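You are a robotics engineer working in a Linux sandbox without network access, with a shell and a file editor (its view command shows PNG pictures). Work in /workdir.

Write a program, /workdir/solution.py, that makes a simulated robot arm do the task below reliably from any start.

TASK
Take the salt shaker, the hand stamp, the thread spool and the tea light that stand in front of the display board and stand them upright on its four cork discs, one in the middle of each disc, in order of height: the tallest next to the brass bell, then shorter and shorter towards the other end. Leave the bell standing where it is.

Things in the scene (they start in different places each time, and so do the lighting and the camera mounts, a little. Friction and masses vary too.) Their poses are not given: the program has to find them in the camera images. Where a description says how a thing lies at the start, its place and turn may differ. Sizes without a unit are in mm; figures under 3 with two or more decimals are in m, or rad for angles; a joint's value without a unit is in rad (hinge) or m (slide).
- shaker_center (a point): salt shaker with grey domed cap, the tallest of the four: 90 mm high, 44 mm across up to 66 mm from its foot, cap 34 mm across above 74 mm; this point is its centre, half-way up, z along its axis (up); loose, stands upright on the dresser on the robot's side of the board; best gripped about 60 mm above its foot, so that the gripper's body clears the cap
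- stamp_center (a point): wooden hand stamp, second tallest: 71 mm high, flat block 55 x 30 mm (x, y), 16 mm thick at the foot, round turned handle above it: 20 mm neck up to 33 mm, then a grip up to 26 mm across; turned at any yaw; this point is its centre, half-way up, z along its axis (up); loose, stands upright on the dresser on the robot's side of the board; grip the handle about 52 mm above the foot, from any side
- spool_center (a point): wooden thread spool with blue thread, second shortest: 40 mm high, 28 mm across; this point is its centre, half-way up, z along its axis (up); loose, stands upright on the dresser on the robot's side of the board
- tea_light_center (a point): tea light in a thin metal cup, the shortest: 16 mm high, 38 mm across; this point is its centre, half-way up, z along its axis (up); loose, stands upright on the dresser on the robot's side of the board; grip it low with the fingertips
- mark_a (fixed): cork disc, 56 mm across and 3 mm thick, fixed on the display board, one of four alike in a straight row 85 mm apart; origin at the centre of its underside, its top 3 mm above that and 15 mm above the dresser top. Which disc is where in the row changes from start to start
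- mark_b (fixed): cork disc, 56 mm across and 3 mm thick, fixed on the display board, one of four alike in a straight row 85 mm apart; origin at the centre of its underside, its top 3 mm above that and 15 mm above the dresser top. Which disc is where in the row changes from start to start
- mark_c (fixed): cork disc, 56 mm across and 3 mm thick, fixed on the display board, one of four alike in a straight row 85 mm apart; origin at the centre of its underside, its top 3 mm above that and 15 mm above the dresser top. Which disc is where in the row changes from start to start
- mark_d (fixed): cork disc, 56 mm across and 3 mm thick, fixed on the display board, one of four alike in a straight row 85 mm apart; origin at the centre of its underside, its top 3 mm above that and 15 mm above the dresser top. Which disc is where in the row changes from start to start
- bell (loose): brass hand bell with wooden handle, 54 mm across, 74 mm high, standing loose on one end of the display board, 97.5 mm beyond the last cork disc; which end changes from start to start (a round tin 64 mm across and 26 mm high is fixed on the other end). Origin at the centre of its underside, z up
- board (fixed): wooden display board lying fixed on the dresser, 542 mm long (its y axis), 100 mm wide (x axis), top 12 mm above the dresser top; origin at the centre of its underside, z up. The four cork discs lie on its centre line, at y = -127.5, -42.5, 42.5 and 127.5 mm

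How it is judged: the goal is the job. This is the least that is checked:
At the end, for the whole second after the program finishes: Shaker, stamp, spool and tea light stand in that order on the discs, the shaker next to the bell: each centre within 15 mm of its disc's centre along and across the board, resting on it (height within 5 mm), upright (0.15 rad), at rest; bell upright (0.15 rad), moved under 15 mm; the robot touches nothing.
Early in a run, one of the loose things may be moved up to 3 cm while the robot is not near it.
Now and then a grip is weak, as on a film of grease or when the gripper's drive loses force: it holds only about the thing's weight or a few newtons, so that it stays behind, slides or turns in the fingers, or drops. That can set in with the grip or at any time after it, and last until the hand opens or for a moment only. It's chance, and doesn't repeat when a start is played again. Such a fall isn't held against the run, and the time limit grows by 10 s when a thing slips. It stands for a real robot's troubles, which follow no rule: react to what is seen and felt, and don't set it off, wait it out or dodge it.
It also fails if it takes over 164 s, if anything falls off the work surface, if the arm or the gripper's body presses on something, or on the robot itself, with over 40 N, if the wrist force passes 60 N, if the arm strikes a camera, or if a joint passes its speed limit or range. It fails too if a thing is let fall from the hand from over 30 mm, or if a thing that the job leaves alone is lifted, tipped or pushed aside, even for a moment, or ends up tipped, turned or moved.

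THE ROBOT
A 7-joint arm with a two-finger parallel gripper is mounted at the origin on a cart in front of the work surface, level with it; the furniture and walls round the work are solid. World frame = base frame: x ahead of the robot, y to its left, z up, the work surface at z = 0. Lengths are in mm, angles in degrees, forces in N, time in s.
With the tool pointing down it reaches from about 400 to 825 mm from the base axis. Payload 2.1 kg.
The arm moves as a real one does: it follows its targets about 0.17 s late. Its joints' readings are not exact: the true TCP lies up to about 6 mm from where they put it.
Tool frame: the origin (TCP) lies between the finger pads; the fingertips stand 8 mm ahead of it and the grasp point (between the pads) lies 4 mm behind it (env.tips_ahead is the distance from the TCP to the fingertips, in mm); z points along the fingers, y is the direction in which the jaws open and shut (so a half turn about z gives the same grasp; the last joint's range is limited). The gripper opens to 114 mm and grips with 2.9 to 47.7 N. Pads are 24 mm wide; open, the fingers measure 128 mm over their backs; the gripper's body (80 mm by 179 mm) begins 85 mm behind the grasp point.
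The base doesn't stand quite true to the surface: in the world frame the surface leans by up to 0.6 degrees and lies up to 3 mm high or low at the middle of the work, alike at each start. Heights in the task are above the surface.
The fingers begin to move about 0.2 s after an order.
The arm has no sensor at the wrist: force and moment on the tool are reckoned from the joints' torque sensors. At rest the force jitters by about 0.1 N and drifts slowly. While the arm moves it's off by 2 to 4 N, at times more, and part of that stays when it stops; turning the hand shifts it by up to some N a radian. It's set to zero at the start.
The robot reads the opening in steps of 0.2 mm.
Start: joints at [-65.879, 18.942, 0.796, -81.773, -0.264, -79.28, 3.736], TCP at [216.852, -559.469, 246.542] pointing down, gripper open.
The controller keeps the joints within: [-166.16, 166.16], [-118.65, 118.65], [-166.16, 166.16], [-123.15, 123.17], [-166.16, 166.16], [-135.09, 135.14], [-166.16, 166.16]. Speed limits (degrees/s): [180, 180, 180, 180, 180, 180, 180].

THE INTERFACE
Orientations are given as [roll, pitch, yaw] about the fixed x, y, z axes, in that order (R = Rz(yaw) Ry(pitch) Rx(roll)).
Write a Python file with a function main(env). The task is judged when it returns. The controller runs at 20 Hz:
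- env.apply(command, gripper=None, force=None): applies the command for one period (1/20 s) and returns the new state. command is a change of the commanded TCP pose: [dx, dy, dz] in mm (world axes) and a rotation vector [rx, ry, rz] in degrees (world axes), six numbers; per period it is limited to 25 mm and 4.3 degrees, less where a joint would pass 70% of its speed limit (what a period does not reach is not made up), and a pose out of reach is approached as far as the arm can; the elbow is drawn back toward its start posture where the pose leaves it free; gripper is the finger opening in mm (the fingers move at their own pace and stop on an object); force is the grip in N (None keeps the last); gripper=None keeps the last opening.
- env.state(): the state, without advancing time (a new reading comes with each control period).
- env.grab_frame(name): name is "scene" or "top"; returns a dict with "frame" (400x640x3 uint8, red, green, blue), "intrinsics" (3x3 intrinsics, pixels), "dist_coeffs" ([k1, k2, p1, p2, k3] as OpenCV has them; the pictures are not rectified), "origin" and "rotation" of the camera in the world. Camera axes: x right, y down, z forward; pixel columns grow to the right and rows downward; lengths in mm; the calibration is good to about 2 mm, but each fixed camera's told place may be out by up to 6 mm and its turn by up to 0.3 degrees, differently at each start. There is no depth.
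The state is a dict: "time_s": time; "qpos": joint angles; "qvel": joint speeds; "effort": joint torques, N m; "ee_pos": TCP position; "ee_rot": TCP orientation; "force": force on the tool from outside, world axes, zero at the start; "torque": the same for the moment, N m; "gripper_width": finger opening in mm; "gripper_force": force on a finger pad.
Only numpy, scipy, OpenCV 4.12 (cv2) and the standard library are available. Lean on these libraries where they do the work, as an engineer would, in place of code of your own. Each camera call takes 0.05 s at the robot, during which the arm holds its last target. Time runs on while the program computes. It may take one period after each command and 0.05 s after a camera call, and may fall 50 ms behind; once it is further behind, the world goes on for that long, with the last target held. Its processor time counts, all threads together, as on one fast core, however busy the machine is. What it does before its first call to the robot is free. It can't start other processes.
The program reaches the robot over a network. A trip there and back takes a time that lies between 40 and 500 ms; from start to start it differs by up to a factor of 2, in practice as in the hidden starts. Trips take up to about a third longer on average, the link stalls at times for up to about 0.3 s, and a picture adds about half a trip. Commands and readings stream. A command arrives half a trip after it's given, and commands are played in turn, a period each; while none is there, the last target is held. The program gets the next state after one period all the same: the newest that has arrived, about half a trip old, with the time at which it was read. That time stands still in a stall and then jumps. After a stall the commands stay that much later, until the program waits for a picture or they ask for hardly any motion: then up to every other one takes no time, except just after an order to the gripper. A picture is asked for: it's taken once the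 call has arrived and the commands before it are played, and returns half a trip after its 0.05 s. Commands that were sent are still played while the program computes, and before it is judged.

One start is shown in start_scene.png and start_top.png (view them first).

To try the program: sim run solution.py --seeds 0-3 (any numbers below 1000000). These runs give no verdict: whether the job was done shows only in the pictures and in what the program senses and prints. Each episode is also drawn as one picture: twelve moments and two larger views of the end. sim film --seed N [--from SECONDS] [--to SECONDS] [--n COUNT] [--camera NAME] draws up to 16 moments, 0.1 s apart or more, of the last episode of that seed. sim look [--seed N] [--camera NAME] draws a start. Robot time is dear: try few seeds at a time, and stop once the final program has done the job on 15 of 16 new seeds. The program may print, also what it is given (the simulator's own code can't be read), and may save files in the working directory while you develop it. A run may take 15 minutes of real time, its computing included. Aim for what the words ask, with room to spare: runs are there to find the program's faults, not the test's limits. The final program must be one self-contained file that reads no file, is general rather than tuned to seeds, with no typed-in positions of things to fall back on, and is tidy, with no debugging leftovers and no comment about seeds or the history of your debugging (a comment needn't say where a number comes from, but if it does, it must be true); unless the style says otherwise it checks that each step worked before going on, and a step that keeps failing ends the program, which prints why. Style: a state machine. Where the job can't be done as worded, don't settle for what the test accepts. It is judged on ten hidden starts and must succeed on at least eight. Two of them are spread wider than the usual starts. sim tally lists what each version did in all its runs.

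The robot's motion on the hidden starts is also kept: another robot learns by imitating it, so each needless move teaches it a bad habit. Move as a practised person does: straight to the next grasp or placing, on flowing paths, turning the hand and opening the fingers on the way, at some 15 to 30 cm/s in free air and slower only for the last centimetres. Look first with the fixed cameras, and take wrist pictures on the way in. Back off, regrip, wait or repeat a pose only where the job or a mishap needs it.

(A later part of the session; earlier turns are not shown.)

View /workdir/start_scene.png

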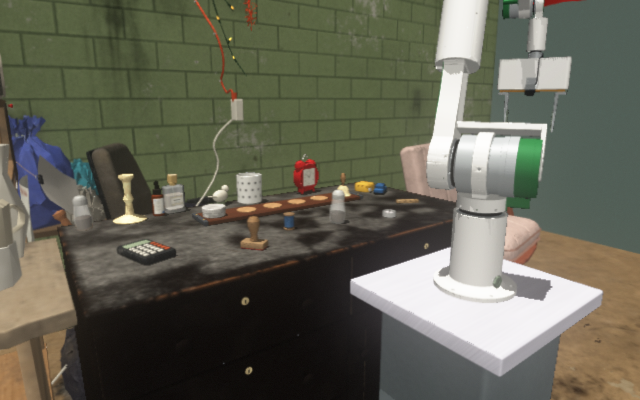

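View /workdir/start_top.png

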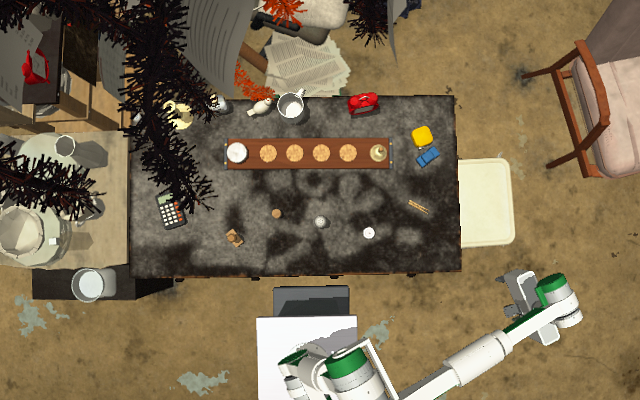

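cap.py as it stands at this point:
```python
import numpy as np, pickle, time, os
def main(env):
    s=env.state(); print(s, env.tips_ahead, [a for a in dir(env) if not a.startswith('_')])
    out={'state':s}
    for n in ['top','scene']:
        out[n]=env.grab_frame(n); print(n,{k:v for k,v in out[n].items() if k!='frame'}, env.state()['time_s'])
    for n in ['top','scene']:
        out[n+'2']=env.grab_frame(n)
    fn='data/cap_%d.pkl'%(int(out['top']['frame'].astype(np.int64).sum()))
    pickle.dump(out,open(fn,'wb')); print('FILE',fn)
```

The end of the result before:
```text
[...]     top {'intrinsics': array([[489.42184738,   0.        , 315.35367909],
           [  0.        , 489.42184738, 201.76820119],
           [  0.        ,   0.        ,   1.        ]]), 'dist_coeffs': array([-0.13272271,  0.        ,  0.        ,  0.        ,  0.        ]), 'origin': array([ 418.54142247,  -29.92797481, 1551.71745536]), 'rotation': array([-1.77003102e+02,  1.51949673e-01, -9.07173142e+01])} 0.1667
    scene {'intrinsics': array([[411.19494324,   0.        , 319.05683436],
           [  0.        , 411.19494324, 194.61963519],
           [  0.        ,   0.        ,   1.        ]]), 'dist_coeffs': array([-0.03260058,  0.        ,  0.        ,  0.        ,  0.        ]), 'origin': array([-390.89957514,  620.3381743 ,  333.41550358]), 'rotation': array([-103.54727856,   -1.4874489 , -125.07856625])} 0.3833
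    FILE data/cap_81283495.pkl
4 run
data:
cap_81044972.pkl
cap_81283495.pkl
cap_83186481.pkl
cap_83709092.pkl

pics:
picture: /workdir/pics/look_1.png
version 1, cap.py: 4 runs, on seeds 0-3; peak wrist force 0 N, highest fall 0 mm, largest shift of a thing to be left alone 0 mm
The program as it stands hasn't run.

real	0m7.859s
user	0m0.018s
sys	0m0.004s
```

```bash
cd /workdir; mv data/cap_83709092.pkl data/s0.pkl; mv data/cap_83186481.pkl data/s1.pkl; mv data/cap_81044972.pkl data/s2.pkl; mv data/cap_81283495.pkl data/s3.pkl
cat > mont.py <<'E'
import pickle,cv2,numpy as np,sys
rows=[]
for s in sys.argv[1:]:
    d=pickle.load(open(f'data/s{s}.pkl','rb'))
    a=cv2.resize(d['top']['frame'][80:300,110:490],None,fx=2.4,fy=2.4,interpolation=cv2.INTER_CUBIC)
    b=cv2.resize(d['scene']['frame'][110:330,60:460],None,fx=2.4,fy=2.4,interpolation=cv2.INTER_CUBIC)
    r=np.hstack([a,b]); cv2.putText(r,s,(5,25),0,1,(255,255,0),2); rows.append(r)
cv2.imwrite('m.png',np.vstack(rows)[...,::-1])
E
python3 mont.py 0 1 2 3
```

View /workdir/m.png

View /workdir/pics/look_1.png

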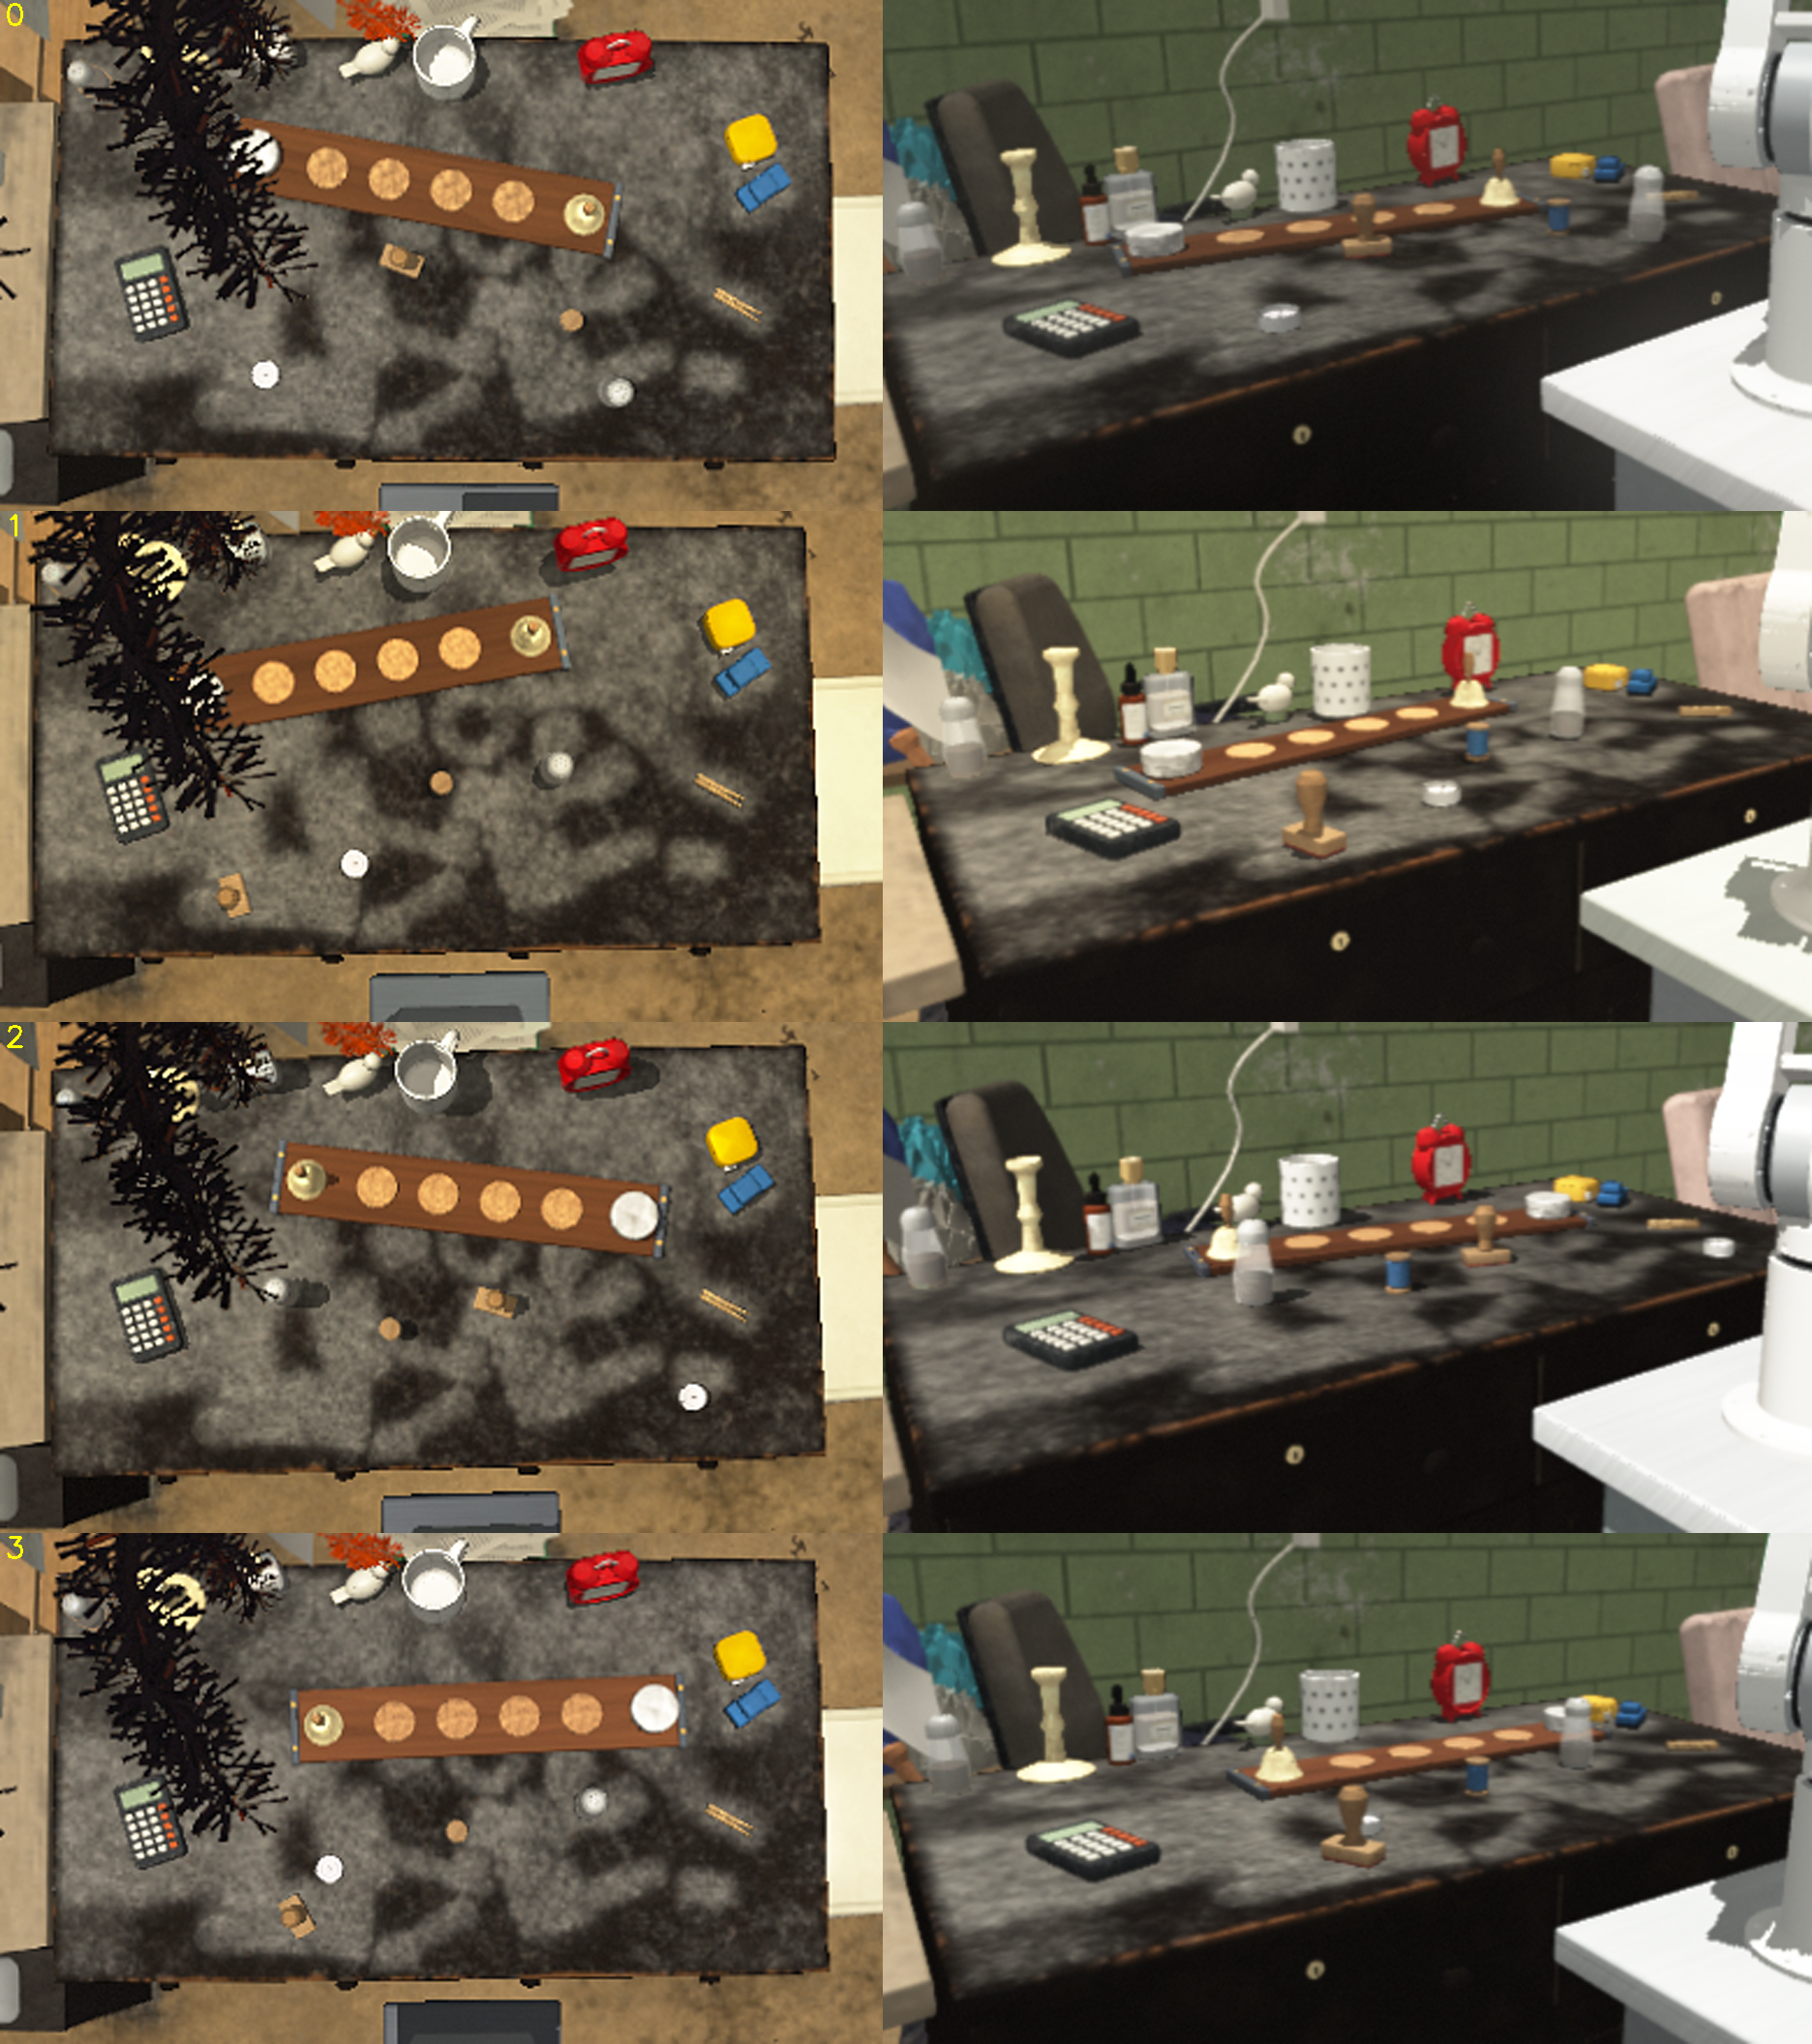

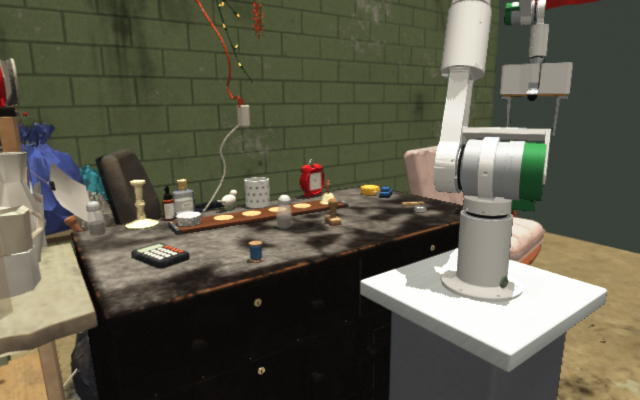

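```bash
cd /workdir; cat > cap.py <<'E'
import numpy as np, pickle
def main(env):
    out={'state':env.state()}
    for n in ['top','scene']:
        out[n]=env.grab_frame(n)
    fn='data/cap_%d.pkl'%(int(out['top']['frame'].astype(np.int64).sum()))
    pickle.dump(out,open(fn,'wb')); print('FILE',fn, env.state()['time_s'])
E
sim run cap.py --seeds 4-27 > log.txt; python3 - <<'E'
import re,os
t=open('/workdir/log.txt').read()
for s,f,tt in re.findall(r'seed (\d+):.*?FILE (\S+) (\S+)',t,re.S): os.rename('/workdir/'+f,f'/workdir/data/s{s}.pkl'); print(s,tt,end='; ')
E
cat > cam.py <<'E'
import numpy as np,cv2,pickle
from scipy.spatial.transform import Rotation as Ro
def load(s): return pickle.load(open(f'/workdir/data/s{s}.pkl','rb'))
def proj(f,P):
    R=Ro.from_euler('xyz',f['rotation'],degrees=True).as_matrix()
    q=(np.asarray(P,float)-f['origin'])@R
    n=q[...,:2]/q[...,2:]; r2=(n**2).sum(-1,keepdims=True)
    n=n*(1+f['dist_coeffs'][0]*r2); K=f['intrinsics']
    return n*K[0,0]+K[:2,2]
def ortho(f,z,res=2,x=(300,950),y=(-520,620)):
    X,Y=np.meshgrid(np.arange(x[1],x[0],-res),np.arange(y[1],y[0],-res),indexing='ij')
    uv=proj(f,np.dstack([X,Y,X*0+z])).astype(np.float32)
    return cv2.remap(f['frame'],uv[...,0],uv[...,1],cv2.INTER_CUBIC)
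E
python3 - <<'E'
from cam import *
for k in range(2):
    ims=[]
    for s in range(4+12*k,16+12*k):
        o=ortho(load(s)['top'],15); cv2.putText(o,str(s),(5,25),0,1,(255,255,0),2)
        for x in range(400,950,100): cv2.line(o,(0,(950-x)//2),(10,(950-x)//2),(0,255,255))
        for y in range(-500,620,100): cv2.line(o,((620-y)//2,315),((620-y)//2,325),(0,255,255) if y else (255,0,0))
        ims.append(o)
    cv2.imwrite(f'm{k}.png',np.vstack([np.hstack(ims[i:i+3]) for i in range(0,12,3)])[...,::-1])
E
```

View /workdir/m0.png

View /workdir/m1.png

```text
4 0.4333; 5 0.4417; 6 0.3833; 7 0.45; 8 0.55; 9 0.375; 10 0.3417; 11 0.4583; 12 0.4833; 13 0.425; 14 0.4667; 15 0.3417; 16 0.3417; 17 0.3833; 18 0.4583; 19 0.55; 20 0.425; 21 0.3917; 22 0.3417; 23 0.525; 24 0.4167; 25 0.4417; 26 0.5; 27 0.525;
```

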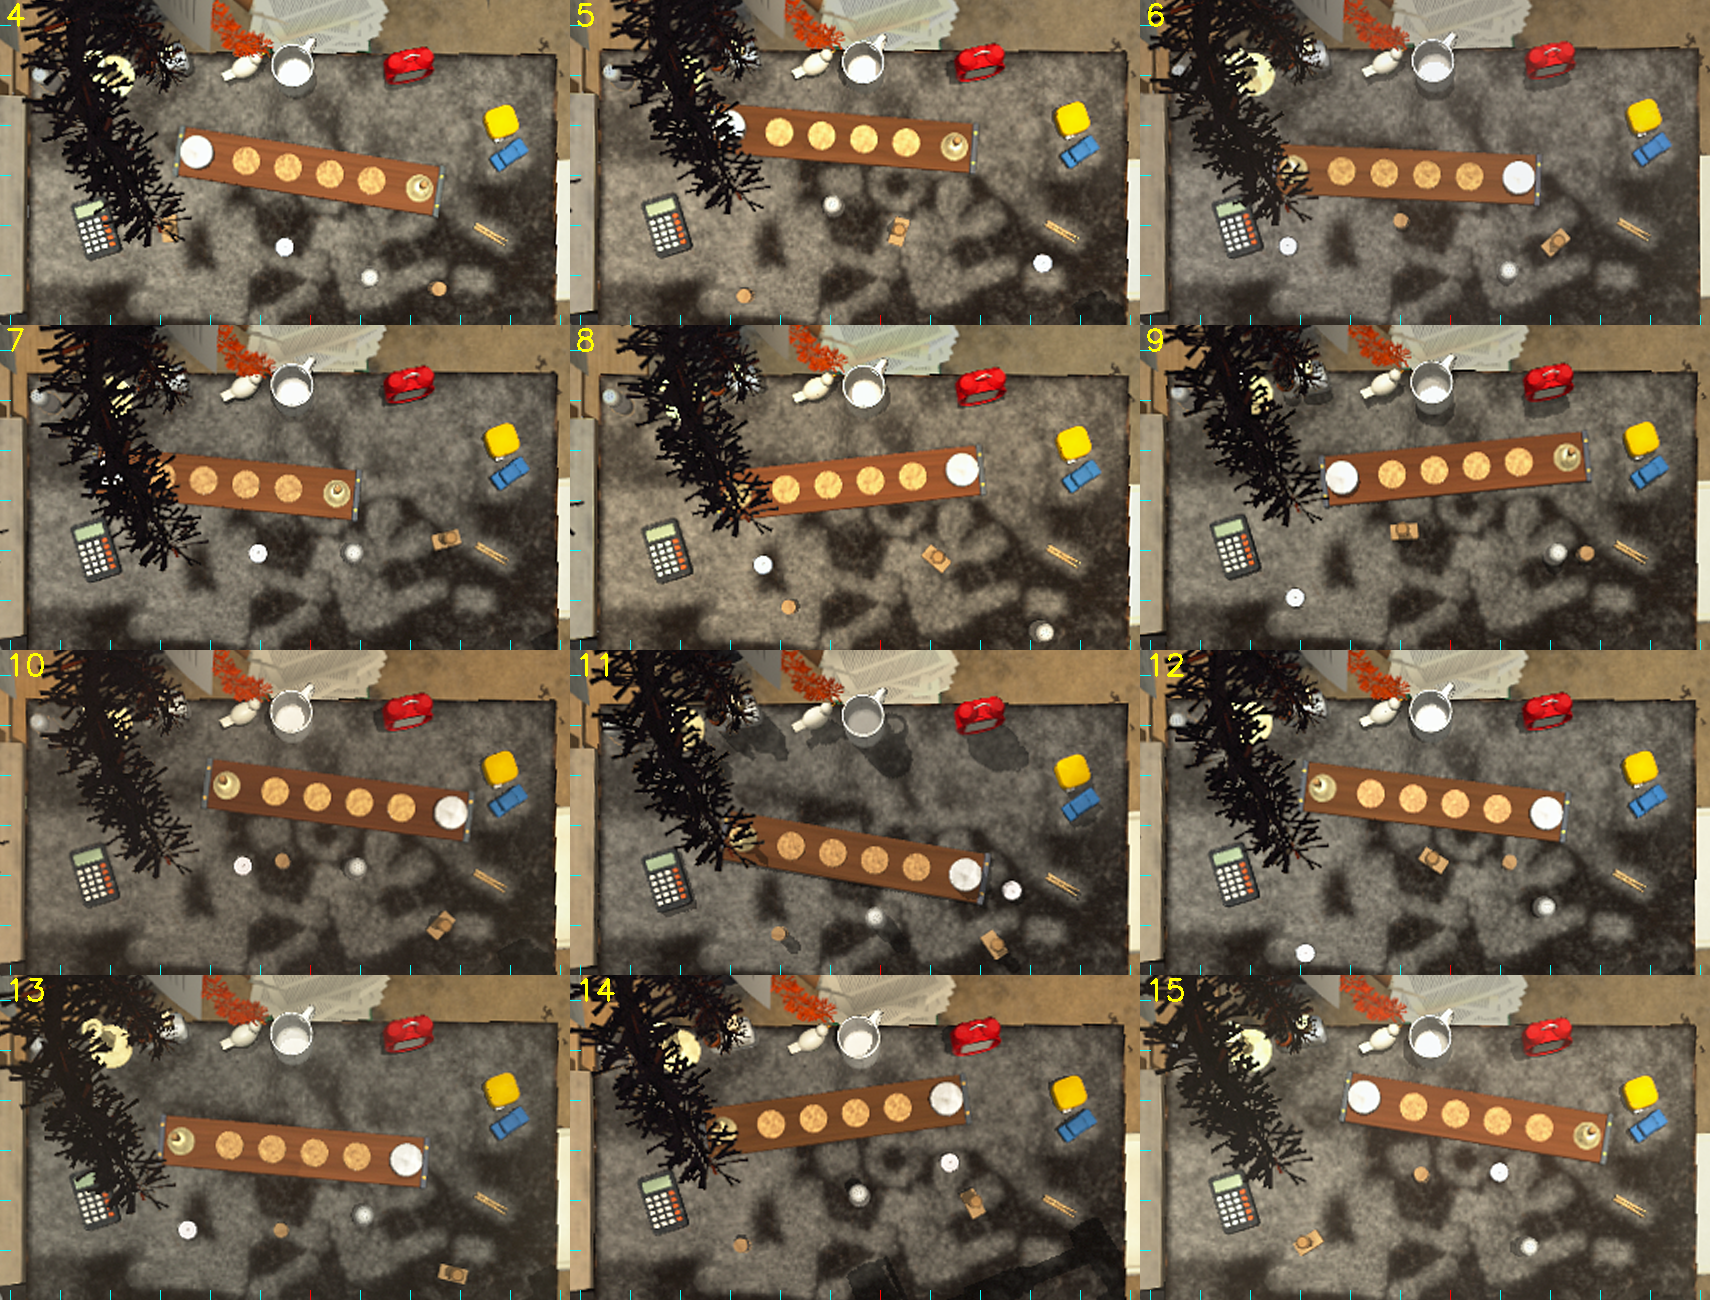

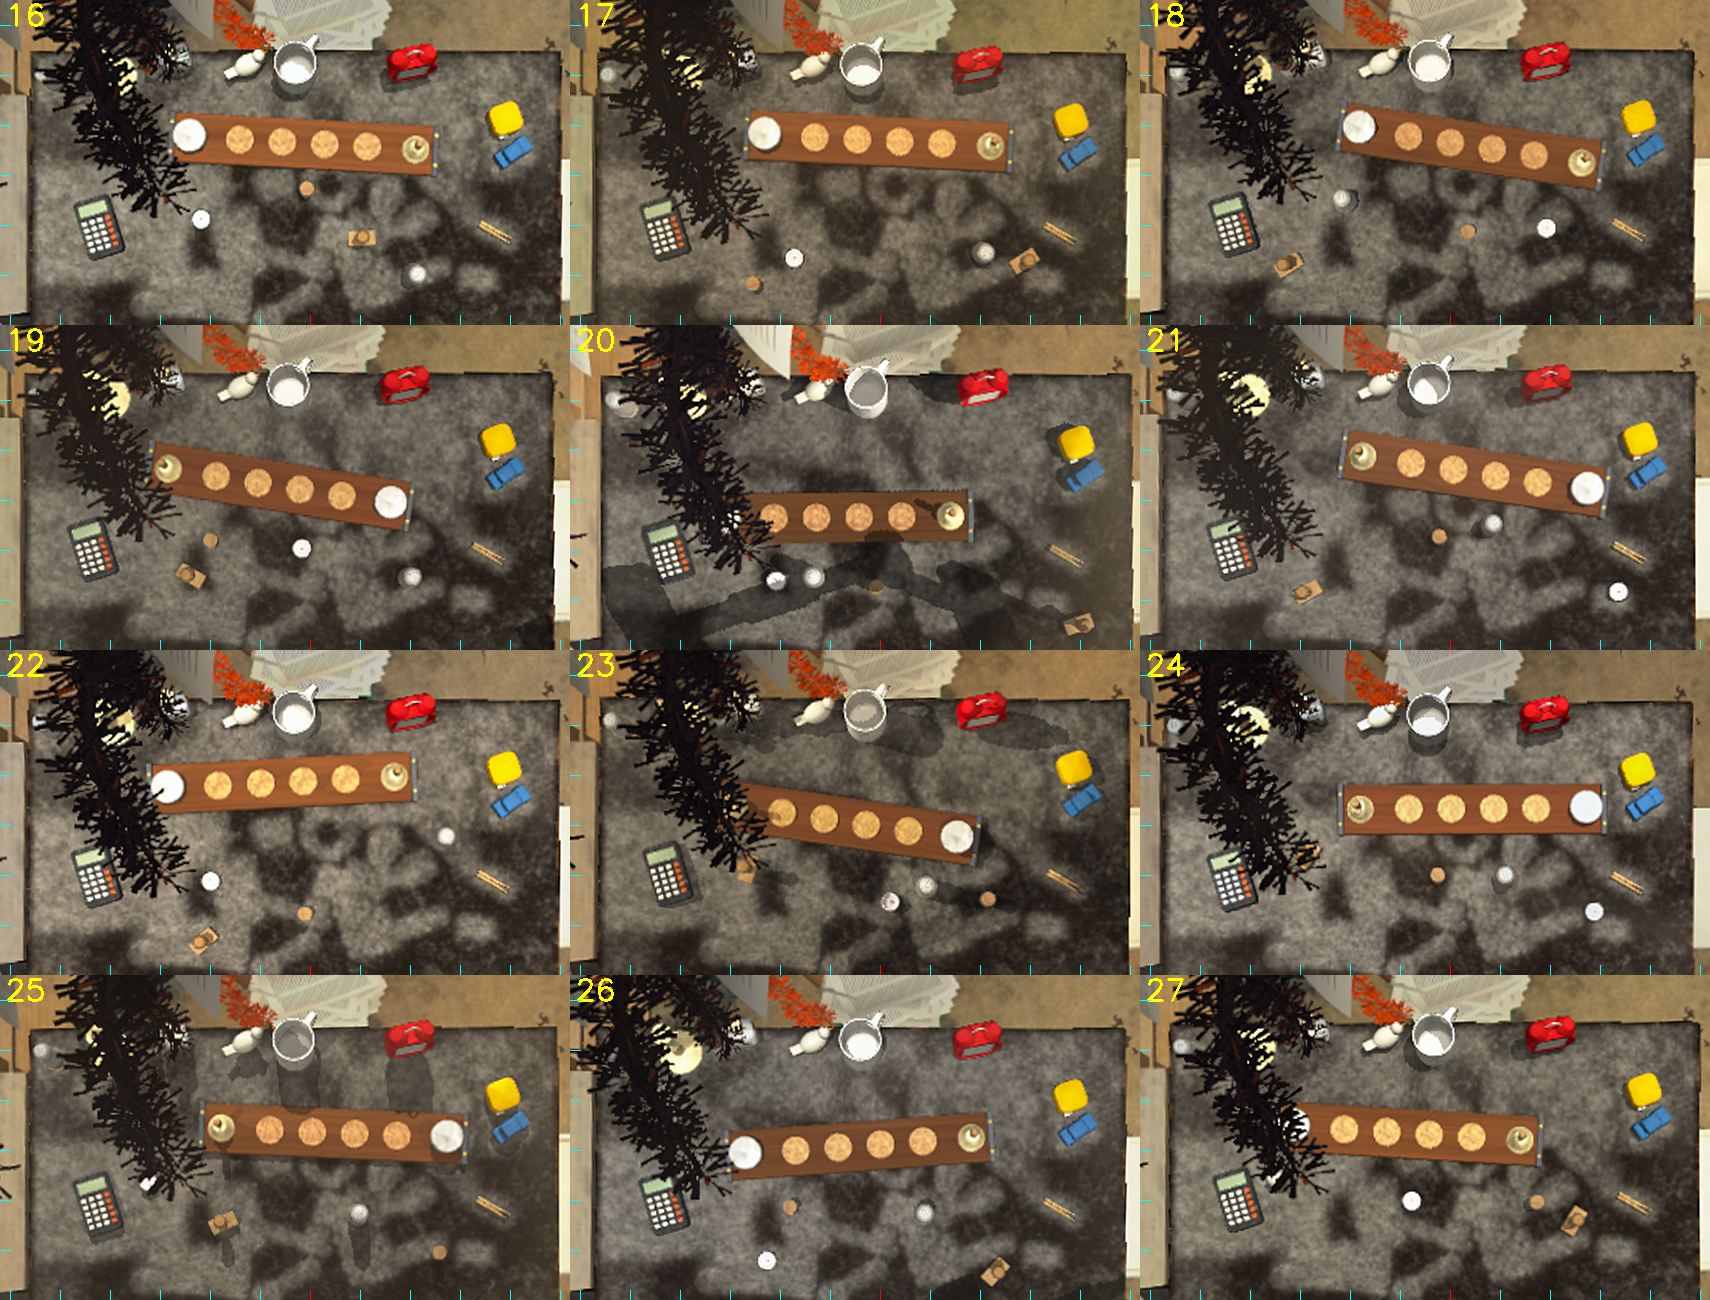

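```bash
cd /workdir; python3 - <<'E'
from cam import *
for k in range(2):
    ims=[]
    for s in range(4+12*k,16+12*k):
        o=cv2.resize(load(s)['scene']['frame'][165:290,140:470],None,fx=2.8,fy=2.8,interpolation=cv2.INTER_CUBIC); cv2.putText(o,str(s),(5,25),0,1,(255,255,0),2)
        ims.append(o)
    cv2.imwrite(f'm{k}.png',np.vstack([np.hstack(ims[i:i+2]) for i in range(0,12,2)])[...,::-1])
E
```

View /workdir/m0.png

View /workdir/m1.png

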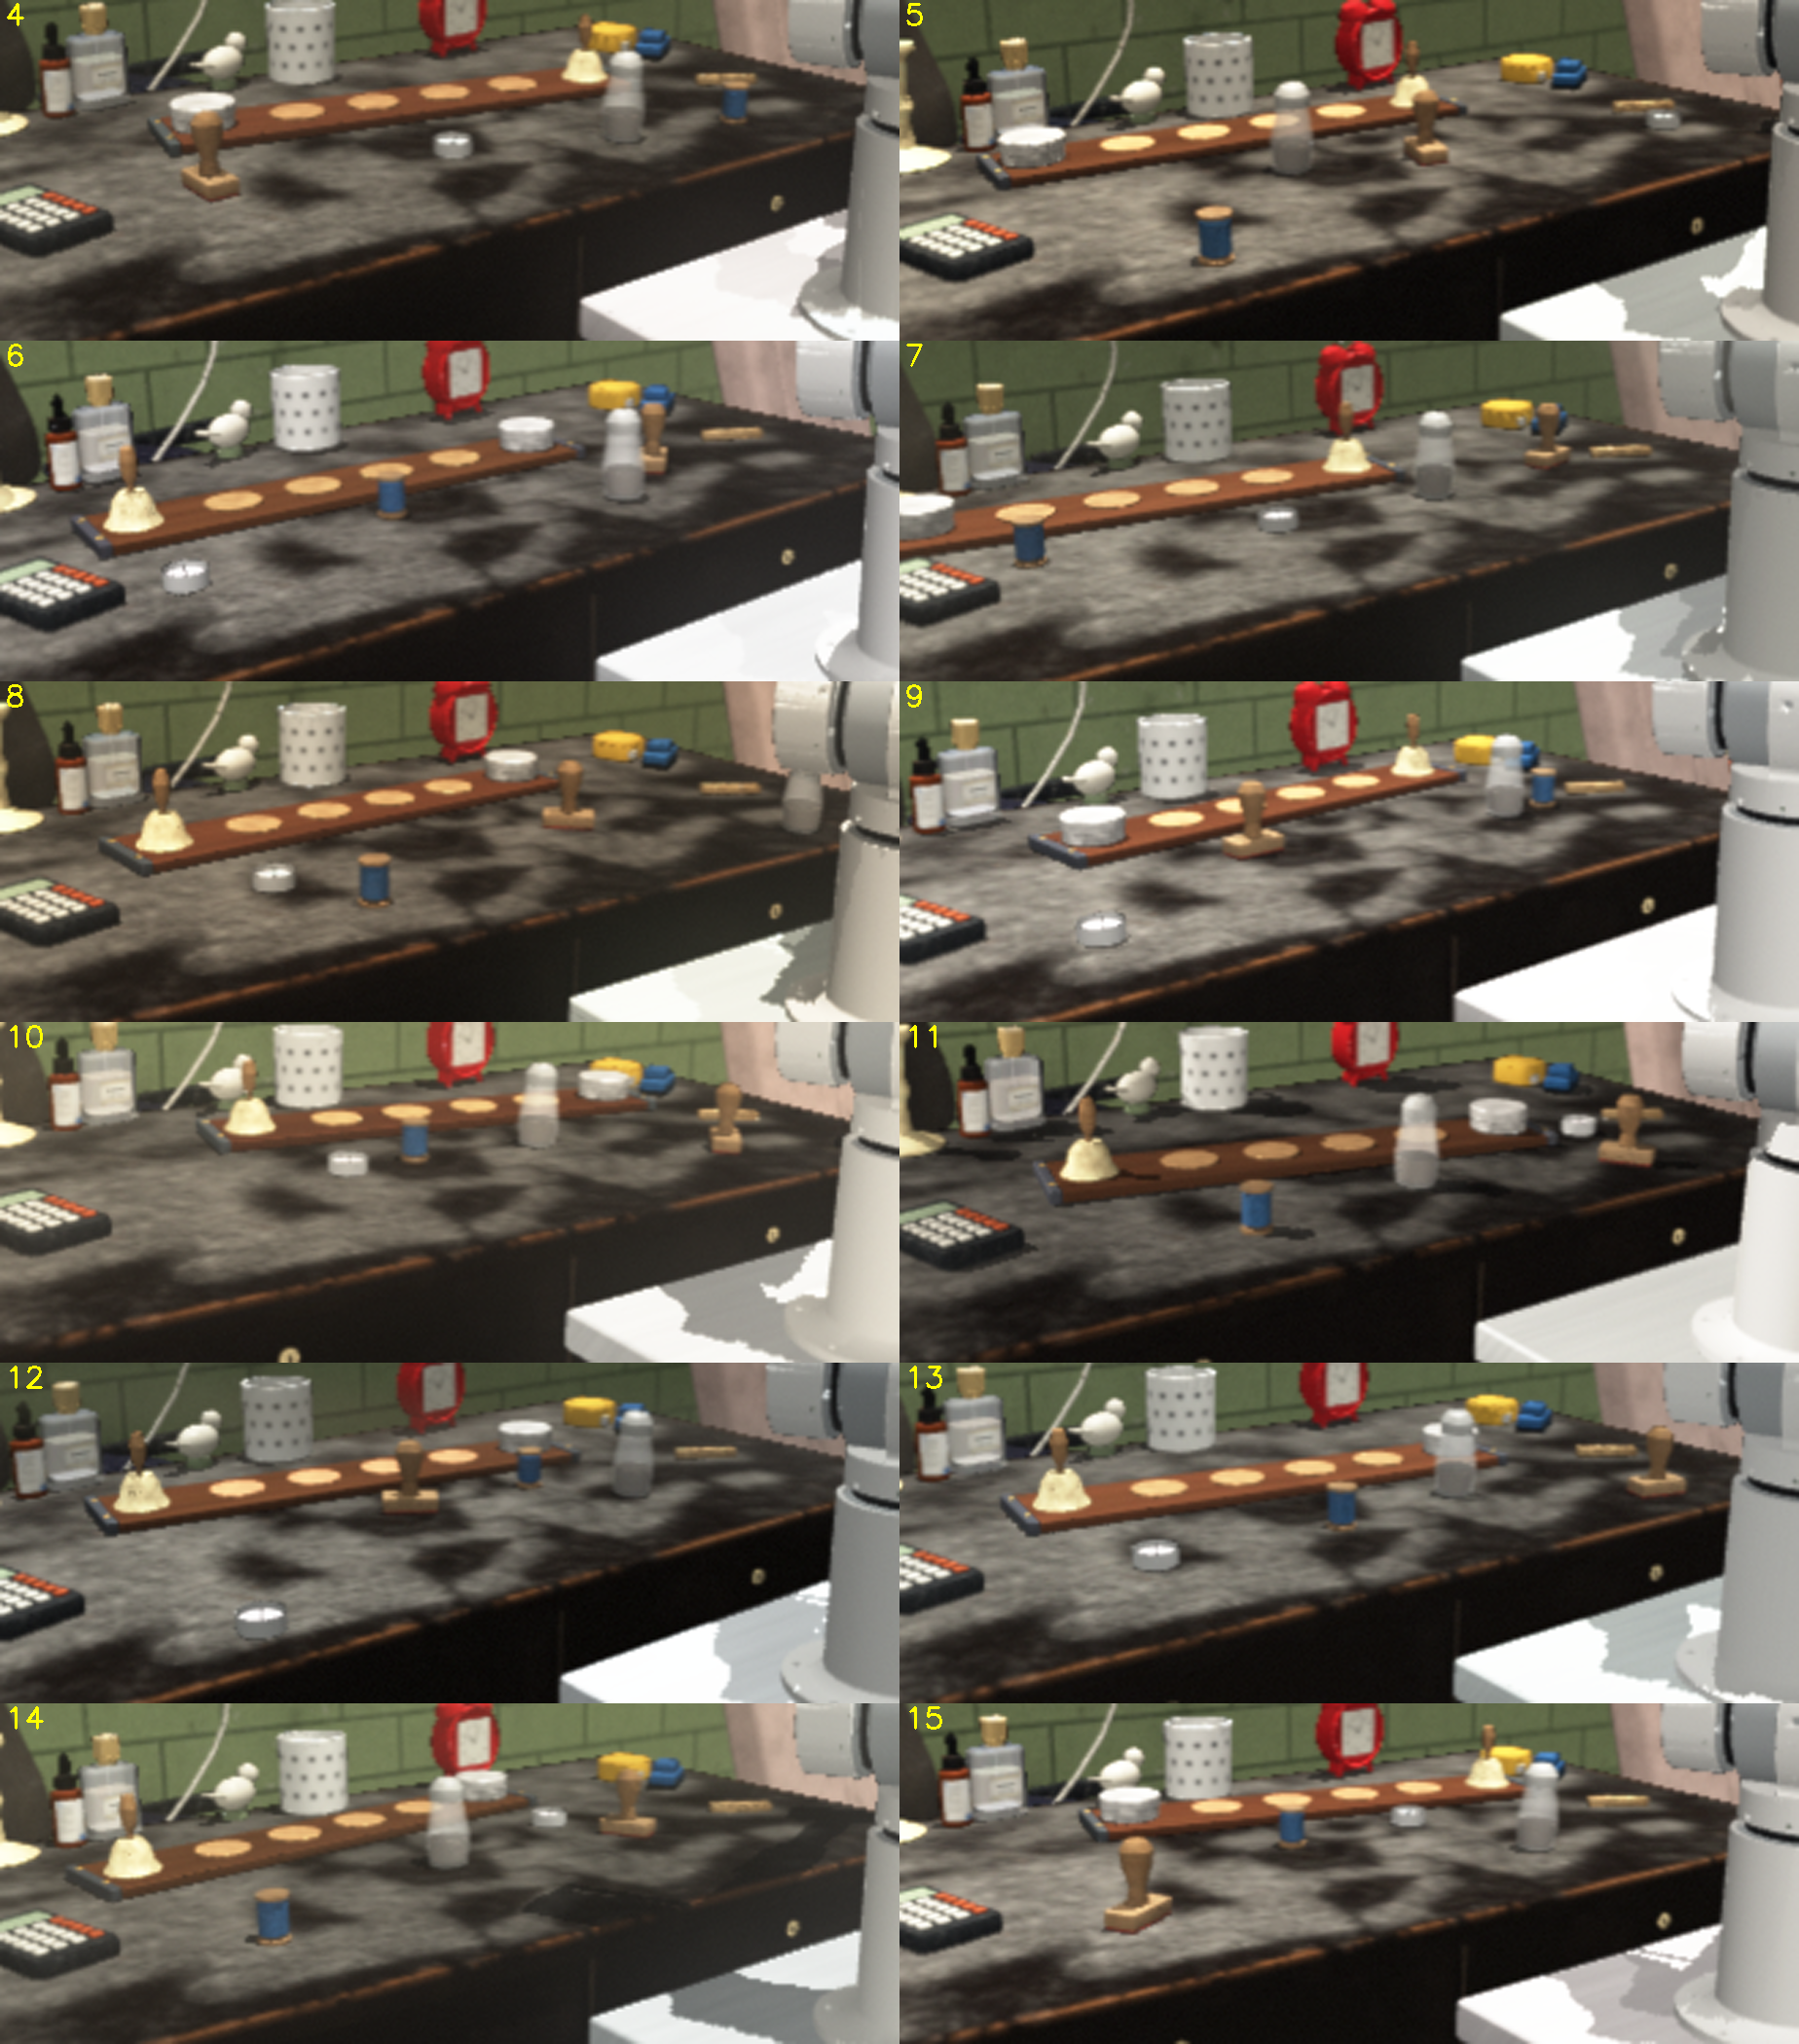

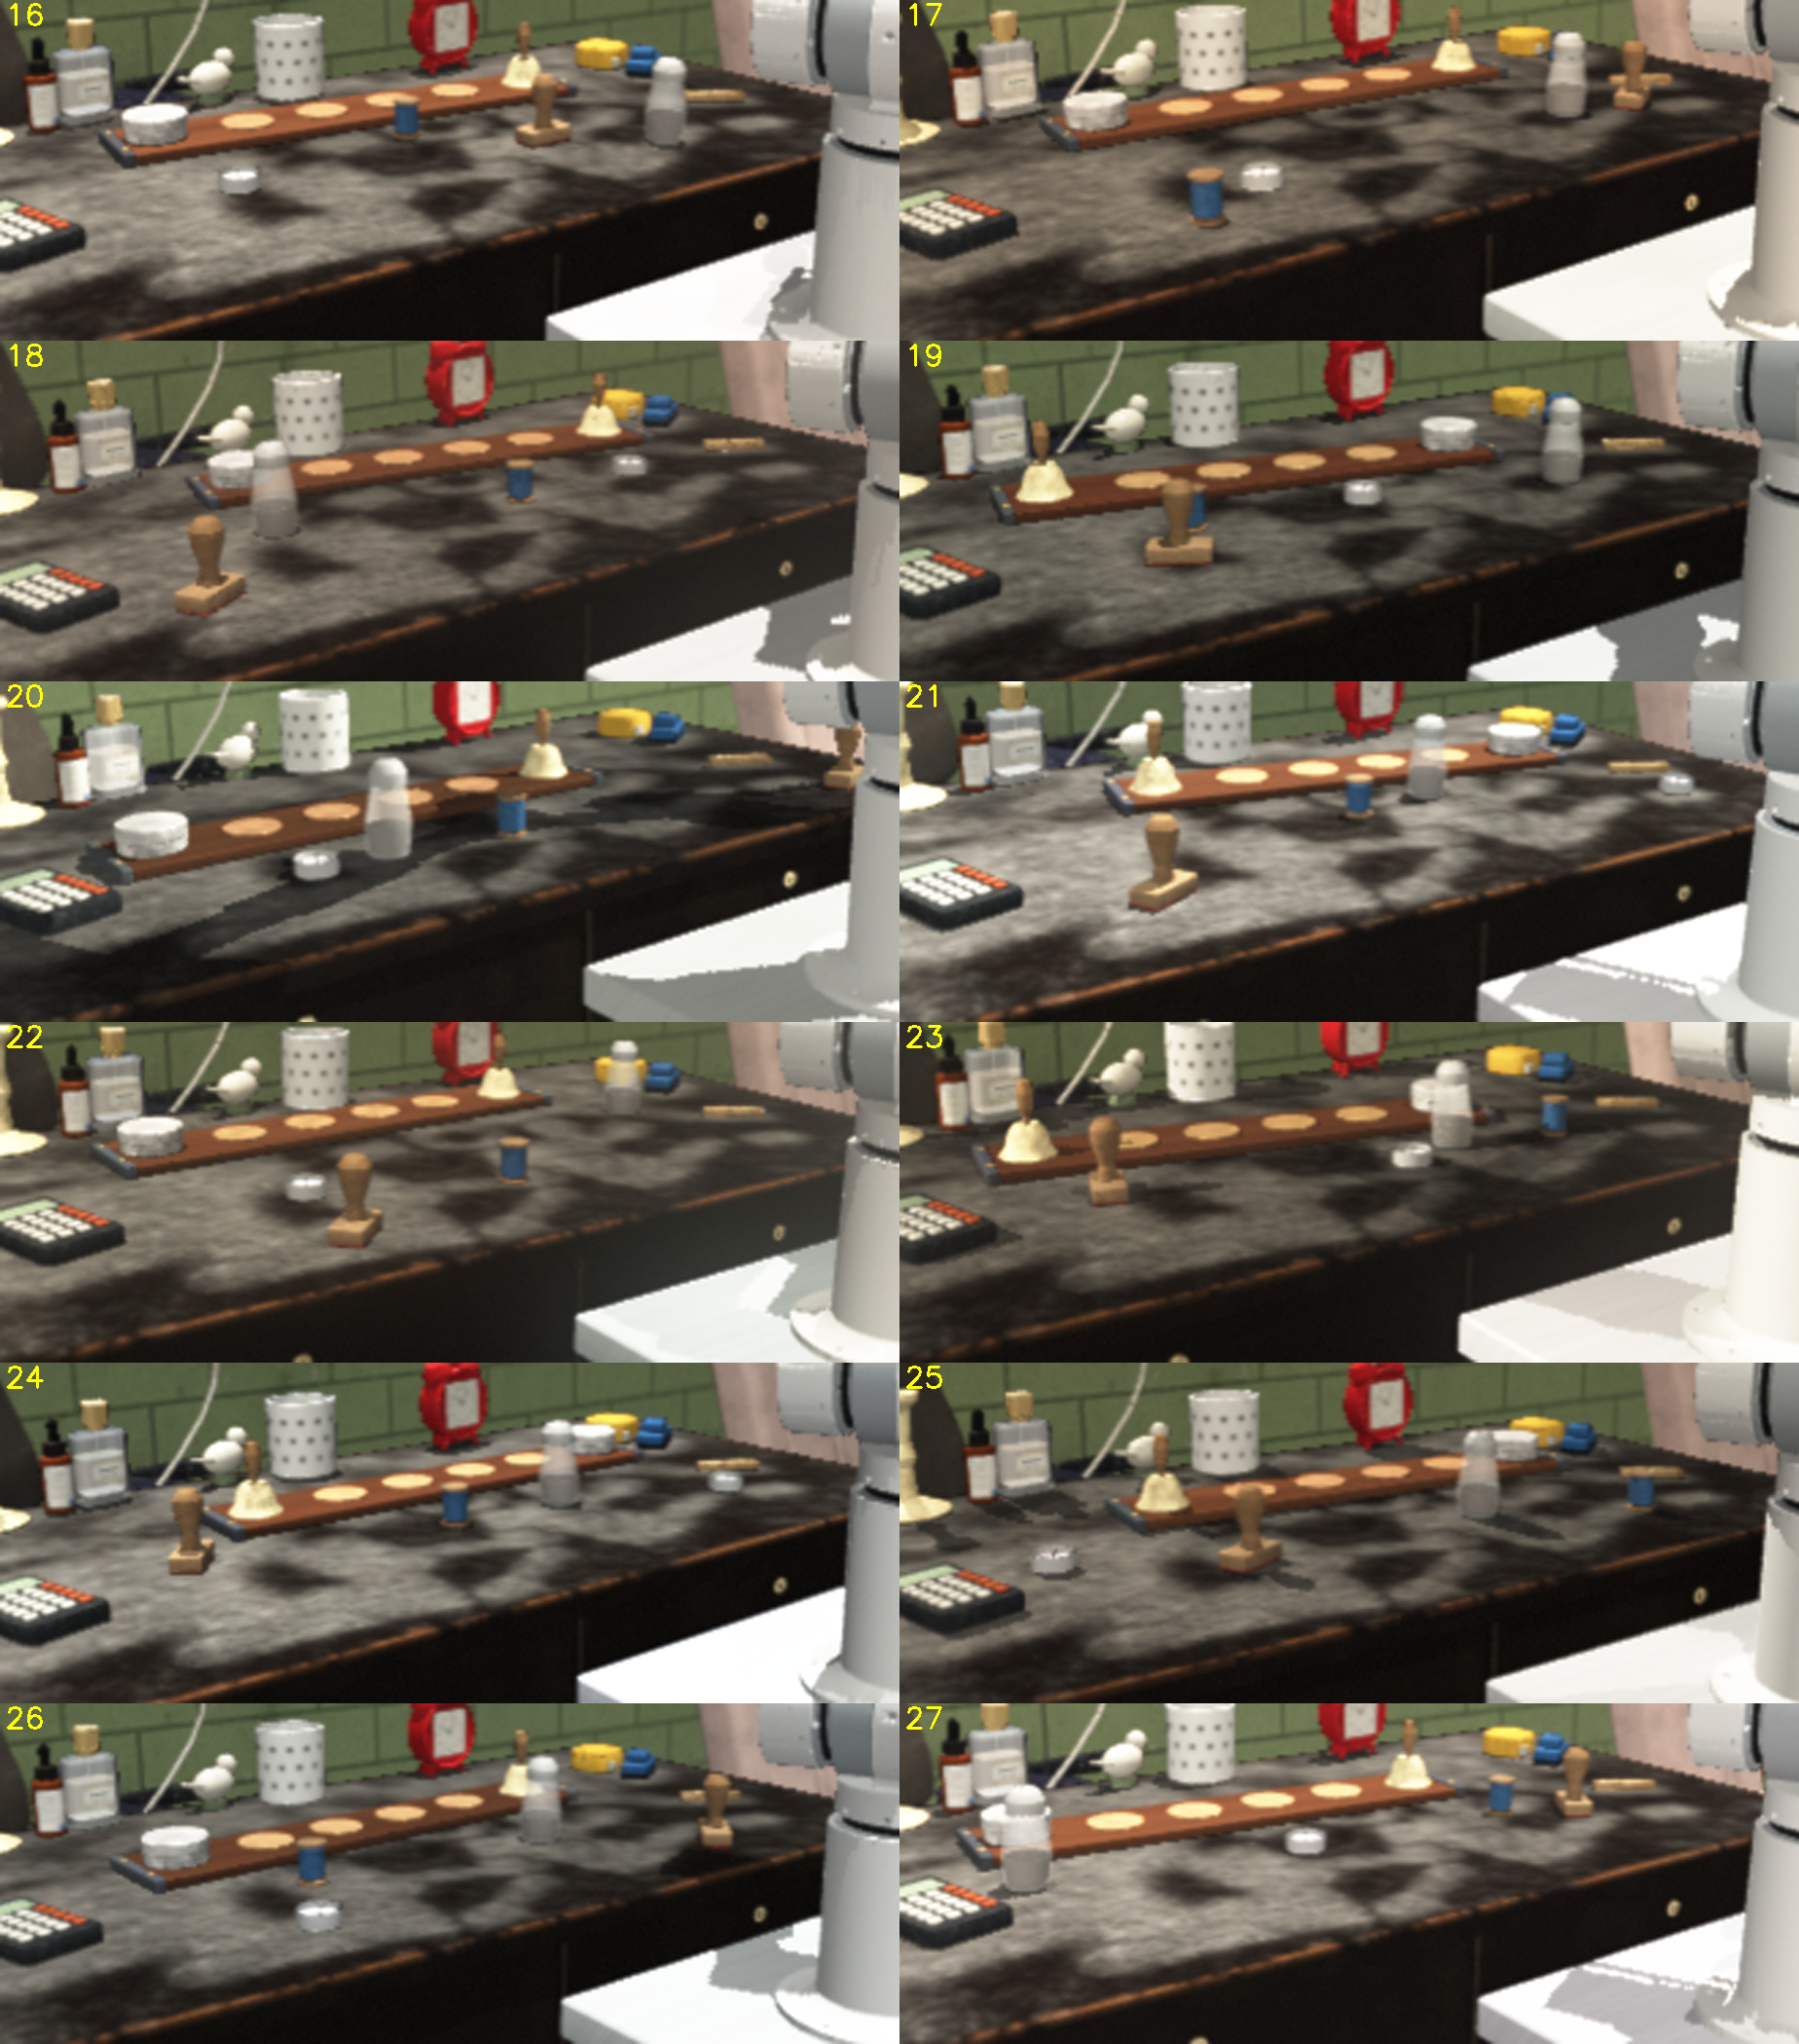

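```bash
cd /workdir; cat > explore.py <<'E'
import numpy as np, pickle
from scipy.spatial.transform import Rotation as Ro
def main(env):
    s=env.state(); log=[]; pics=[]
    cur={'p':s['ee_pos'].copy(),'R':Ro.from_euler('xyz',s['ee_rot'],degrees=True)}
    def step(p,R,g=None):
        d=np.r_[p-cur['p'],(R*cur['R'].inv()).as_rotvec(degrees=True)]
        s=env.apply(d,gripper=g); cur['p']=np.array(p,float); cur['R']=R
        log.append((cur['p'].copy(),R.as_euler('xyz',degrees=True),g,s)); return s
    def move(p,yaw,g=None,v=200):
        p=np.array(p,float); p0=cur['p'].copy(); R0=cur['R']; R1=Ro.from_euler('xyz',[180,0,yaw],degrees=True)
        rv=(R1*R0.inv()).as_rotvec()
        n=int(max(np.linalg.norm(p-p0)/v,np.degrees(np.linalg.norm(rv))/45,0.5)*20)
        for i in range(1,n+1):
            u=i/n; u=u*u*(3-2*u); step(p0+(p-p0)*u,Ro.from_rotvec(rv*u)*R0,g)
    def hold(n,g=None):
        for i in range(n): s=step(cur['p'],cur['R'],g)
        return s
    def pic():
        s=hold(10); pics.append({'state':s,'top':env.grab_frame('top'),'scene':env.grab_frame('scene')})
        print('pic',cur['p'].round(1),s['ee_pos'].round(1),s['ee_rot'].round(1),s['qpos'].round(0),s['force'].round(1))
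    pic()
    for (x,y,yaw) in [(440,-230,-90),(520,-250,-45),(720,-200,-90),(720,130,-90),(520,50,0),(430,-20,-135),(340,300,-90),(530,270,-45)]:
        move([x,y,140],yaw,70); pic()
        move([x,y,50],yaw,70); pic()
        move([x,y,20],yaw,20); f0=hold(12)['force']
        for i in range(120):
            s=step(cur['p']-[0,0,.25],cur['R'])
            if s['force'][2]-f0[2]>6: break
        s=hold(8); print('TOUCH',cur['p'].round(2),s['ee_pos'].round(2),(s['force']-f0).round(1))
        move([x,y,140],yaw,70)
    pickle.dump((log,pics),open('data/explore.pkl','wb'))
E
sim run explore.py --seeds 13
```

```text
seed 13: ran (79.68 s)
  peaks (forces smoothed over 0.04 s; joint_speed as a share of its limit): {'wrist_N': 16.19, 'joint_speed': 0.48}
  printed:
    pic [ 219.  -557.   241.9] [ 218.4 -557.2  241.9] [-179.7    0.5  -68.8] [-66.  19.   1. -82.  -0. -79.   4.] [0.9 0.8 0.5]
    pic [ 440. -230.  140.] [ 436.7 -232.1  144.1] [179.6  -0.5 -90.1] [ -29.   10.    6. -107.   -2.  -63.   68.] [2.8 2.  0.8]
    pic [ 440. -230.   50.] [ 438.3 -233.6   55.7] [179.8  -0.5 -90.2] [ -26.   17.    3. -112.   -2.  -52.   68.] [2.1 2.2 0.7]
    TOUCH [ 440. -230.    2.] [ 437.89 -232.46    8.95] [-0.6 -0.2 13. ]
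    pic [ 520. -250.  140.] [ 518.1 -251.4  144.6] [179.7  -0.5 -44.9] [-25.  19.   3. -95.  -2. -66.  24.] [ 0.9 -0.5  0.1]
    pic [ 520. -250.   50.] [ 518.4 -252.7   55.7] [179.7  -0.5 -45.1] [ -23.   25.    2. -100.   -1.  -55.   24.] [ 1.2 -0.8  0.9]
    TOUCH [ 520.   -250.     15.75] [ 517.61 -252.36   22.67] [-0.6  0.8 11.6]
    pic [ 720. -200.  140.] [ 718.  -200.5  145. ] [179.8  -0.5 -90. ] [-12.  40.  -1. -63.  -0. -77.  77.] [ 1.3  1.  -0.2]
    pic [ 720. -200.   50.] [ 718.2 -202.5   55.8] [179.7  -0.5 -90.1] [-13.  43.   1. -69.  -1. -68.  78.] [2.3 1.7 0.8]
    TOUCH [ 7.2e+02 -2.0e+02 -2.5e-01] [ 717.83 -202.46    8.25] [-4.8  1.3 10.7]
    pic [720. 130. 140.] [718.  127.4 144.6] [179.7  -0.5 -90.1] [ 10.  37.   6. -67.  -4. -76. 106.] [ 1.6  1.6 -1.5]
    pic [720. 130.  50.] [718.2 127.5  55.8] [179.8  -0.5 -90.1] [ 10.  41.   5. -73.  -4. -67. 106.] [2.  2.2 0.8]
    TOUCH [7.2e+02 1.3e+02 2.5e-01] [717.84 127.53   8.29] [-4.  -0.6  9.3]
    pic [520.  50. 140.] [518.1  46.3 144.8] [179.7  -0.4  -0.4] [   2.   12.    9. -104.   -2.  -64.   12.] [ 3.6 -2.1 -0.5]
    pic [520.  50.  50.] [518.7  47.6  55.7] [ 1.797e+02 -6.000e-01 -1.000e-01] [   6.   19.    4. -109.   -2.  -52.   11.] [ 3.6 -3.3  1.8]
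    TOUCH [520.  50.   2.] [518.2   47.61   8.76] [-0.9 -1.  12.5]
    pic [430. -20. 140.] [427.8 -22.9 144.8] [ 179.7   -0.5 -135.2] [  18.    6.  -17. -112.    2.  -63.  136.] [ 3.8  4.5 -0.1]
    pic [430. -20.  50.] [428.1 -23.2  55.7] [ 179.8   -0.4 -135.2] [  16.   13.  -16. -118.    5.  -50.  133.] [3.  4.4 0.3]
    TOUCH [430.   -20.     2.25] [427.81 -22.46   8.91] [-2.4 -0.4 16.4]
    pic [340. 300. 140.] [337.9 297.4 144.6] [179.8  -0.5 -90.1] [  43.    6.    3. -112.   -1.  -63.  137.] [ 1.6  1.4 -0.4]
    pic [340. 300.  50.] [338.5 298.2  55.7] [179.8  -0.4 -90.1] [  46.   13.    0. -117.   -0.  -51.  137.] [1.6 2.4 1.3]
    TOUCH [340.  300.    2.5] [337.78 297.51   9.36] [-1.3  0.  13.7]
    pic [530. 270. 140.] [527.1 266.9 144.4] [179.7  -0.5 -45.1] [ 32.  22.  -1. -91.  -0. -67.  76.] [ 0.  -1.1  0.8]
    pic [530. 270.  50.] [528.7 267.8  55.7] [179.8  -0.5 -45.1] [ 32.  27.  -1. -96.  -0. -56.  76.] [ 0.7 -1.2  2. ]
    TOUCH [530.  270.    1.5] [527.79 267.52   8.88] [-1.2  1.1 10.9]
seed 13 drawn, picture: /workdir/pics/film_29_13.png
1 run
```

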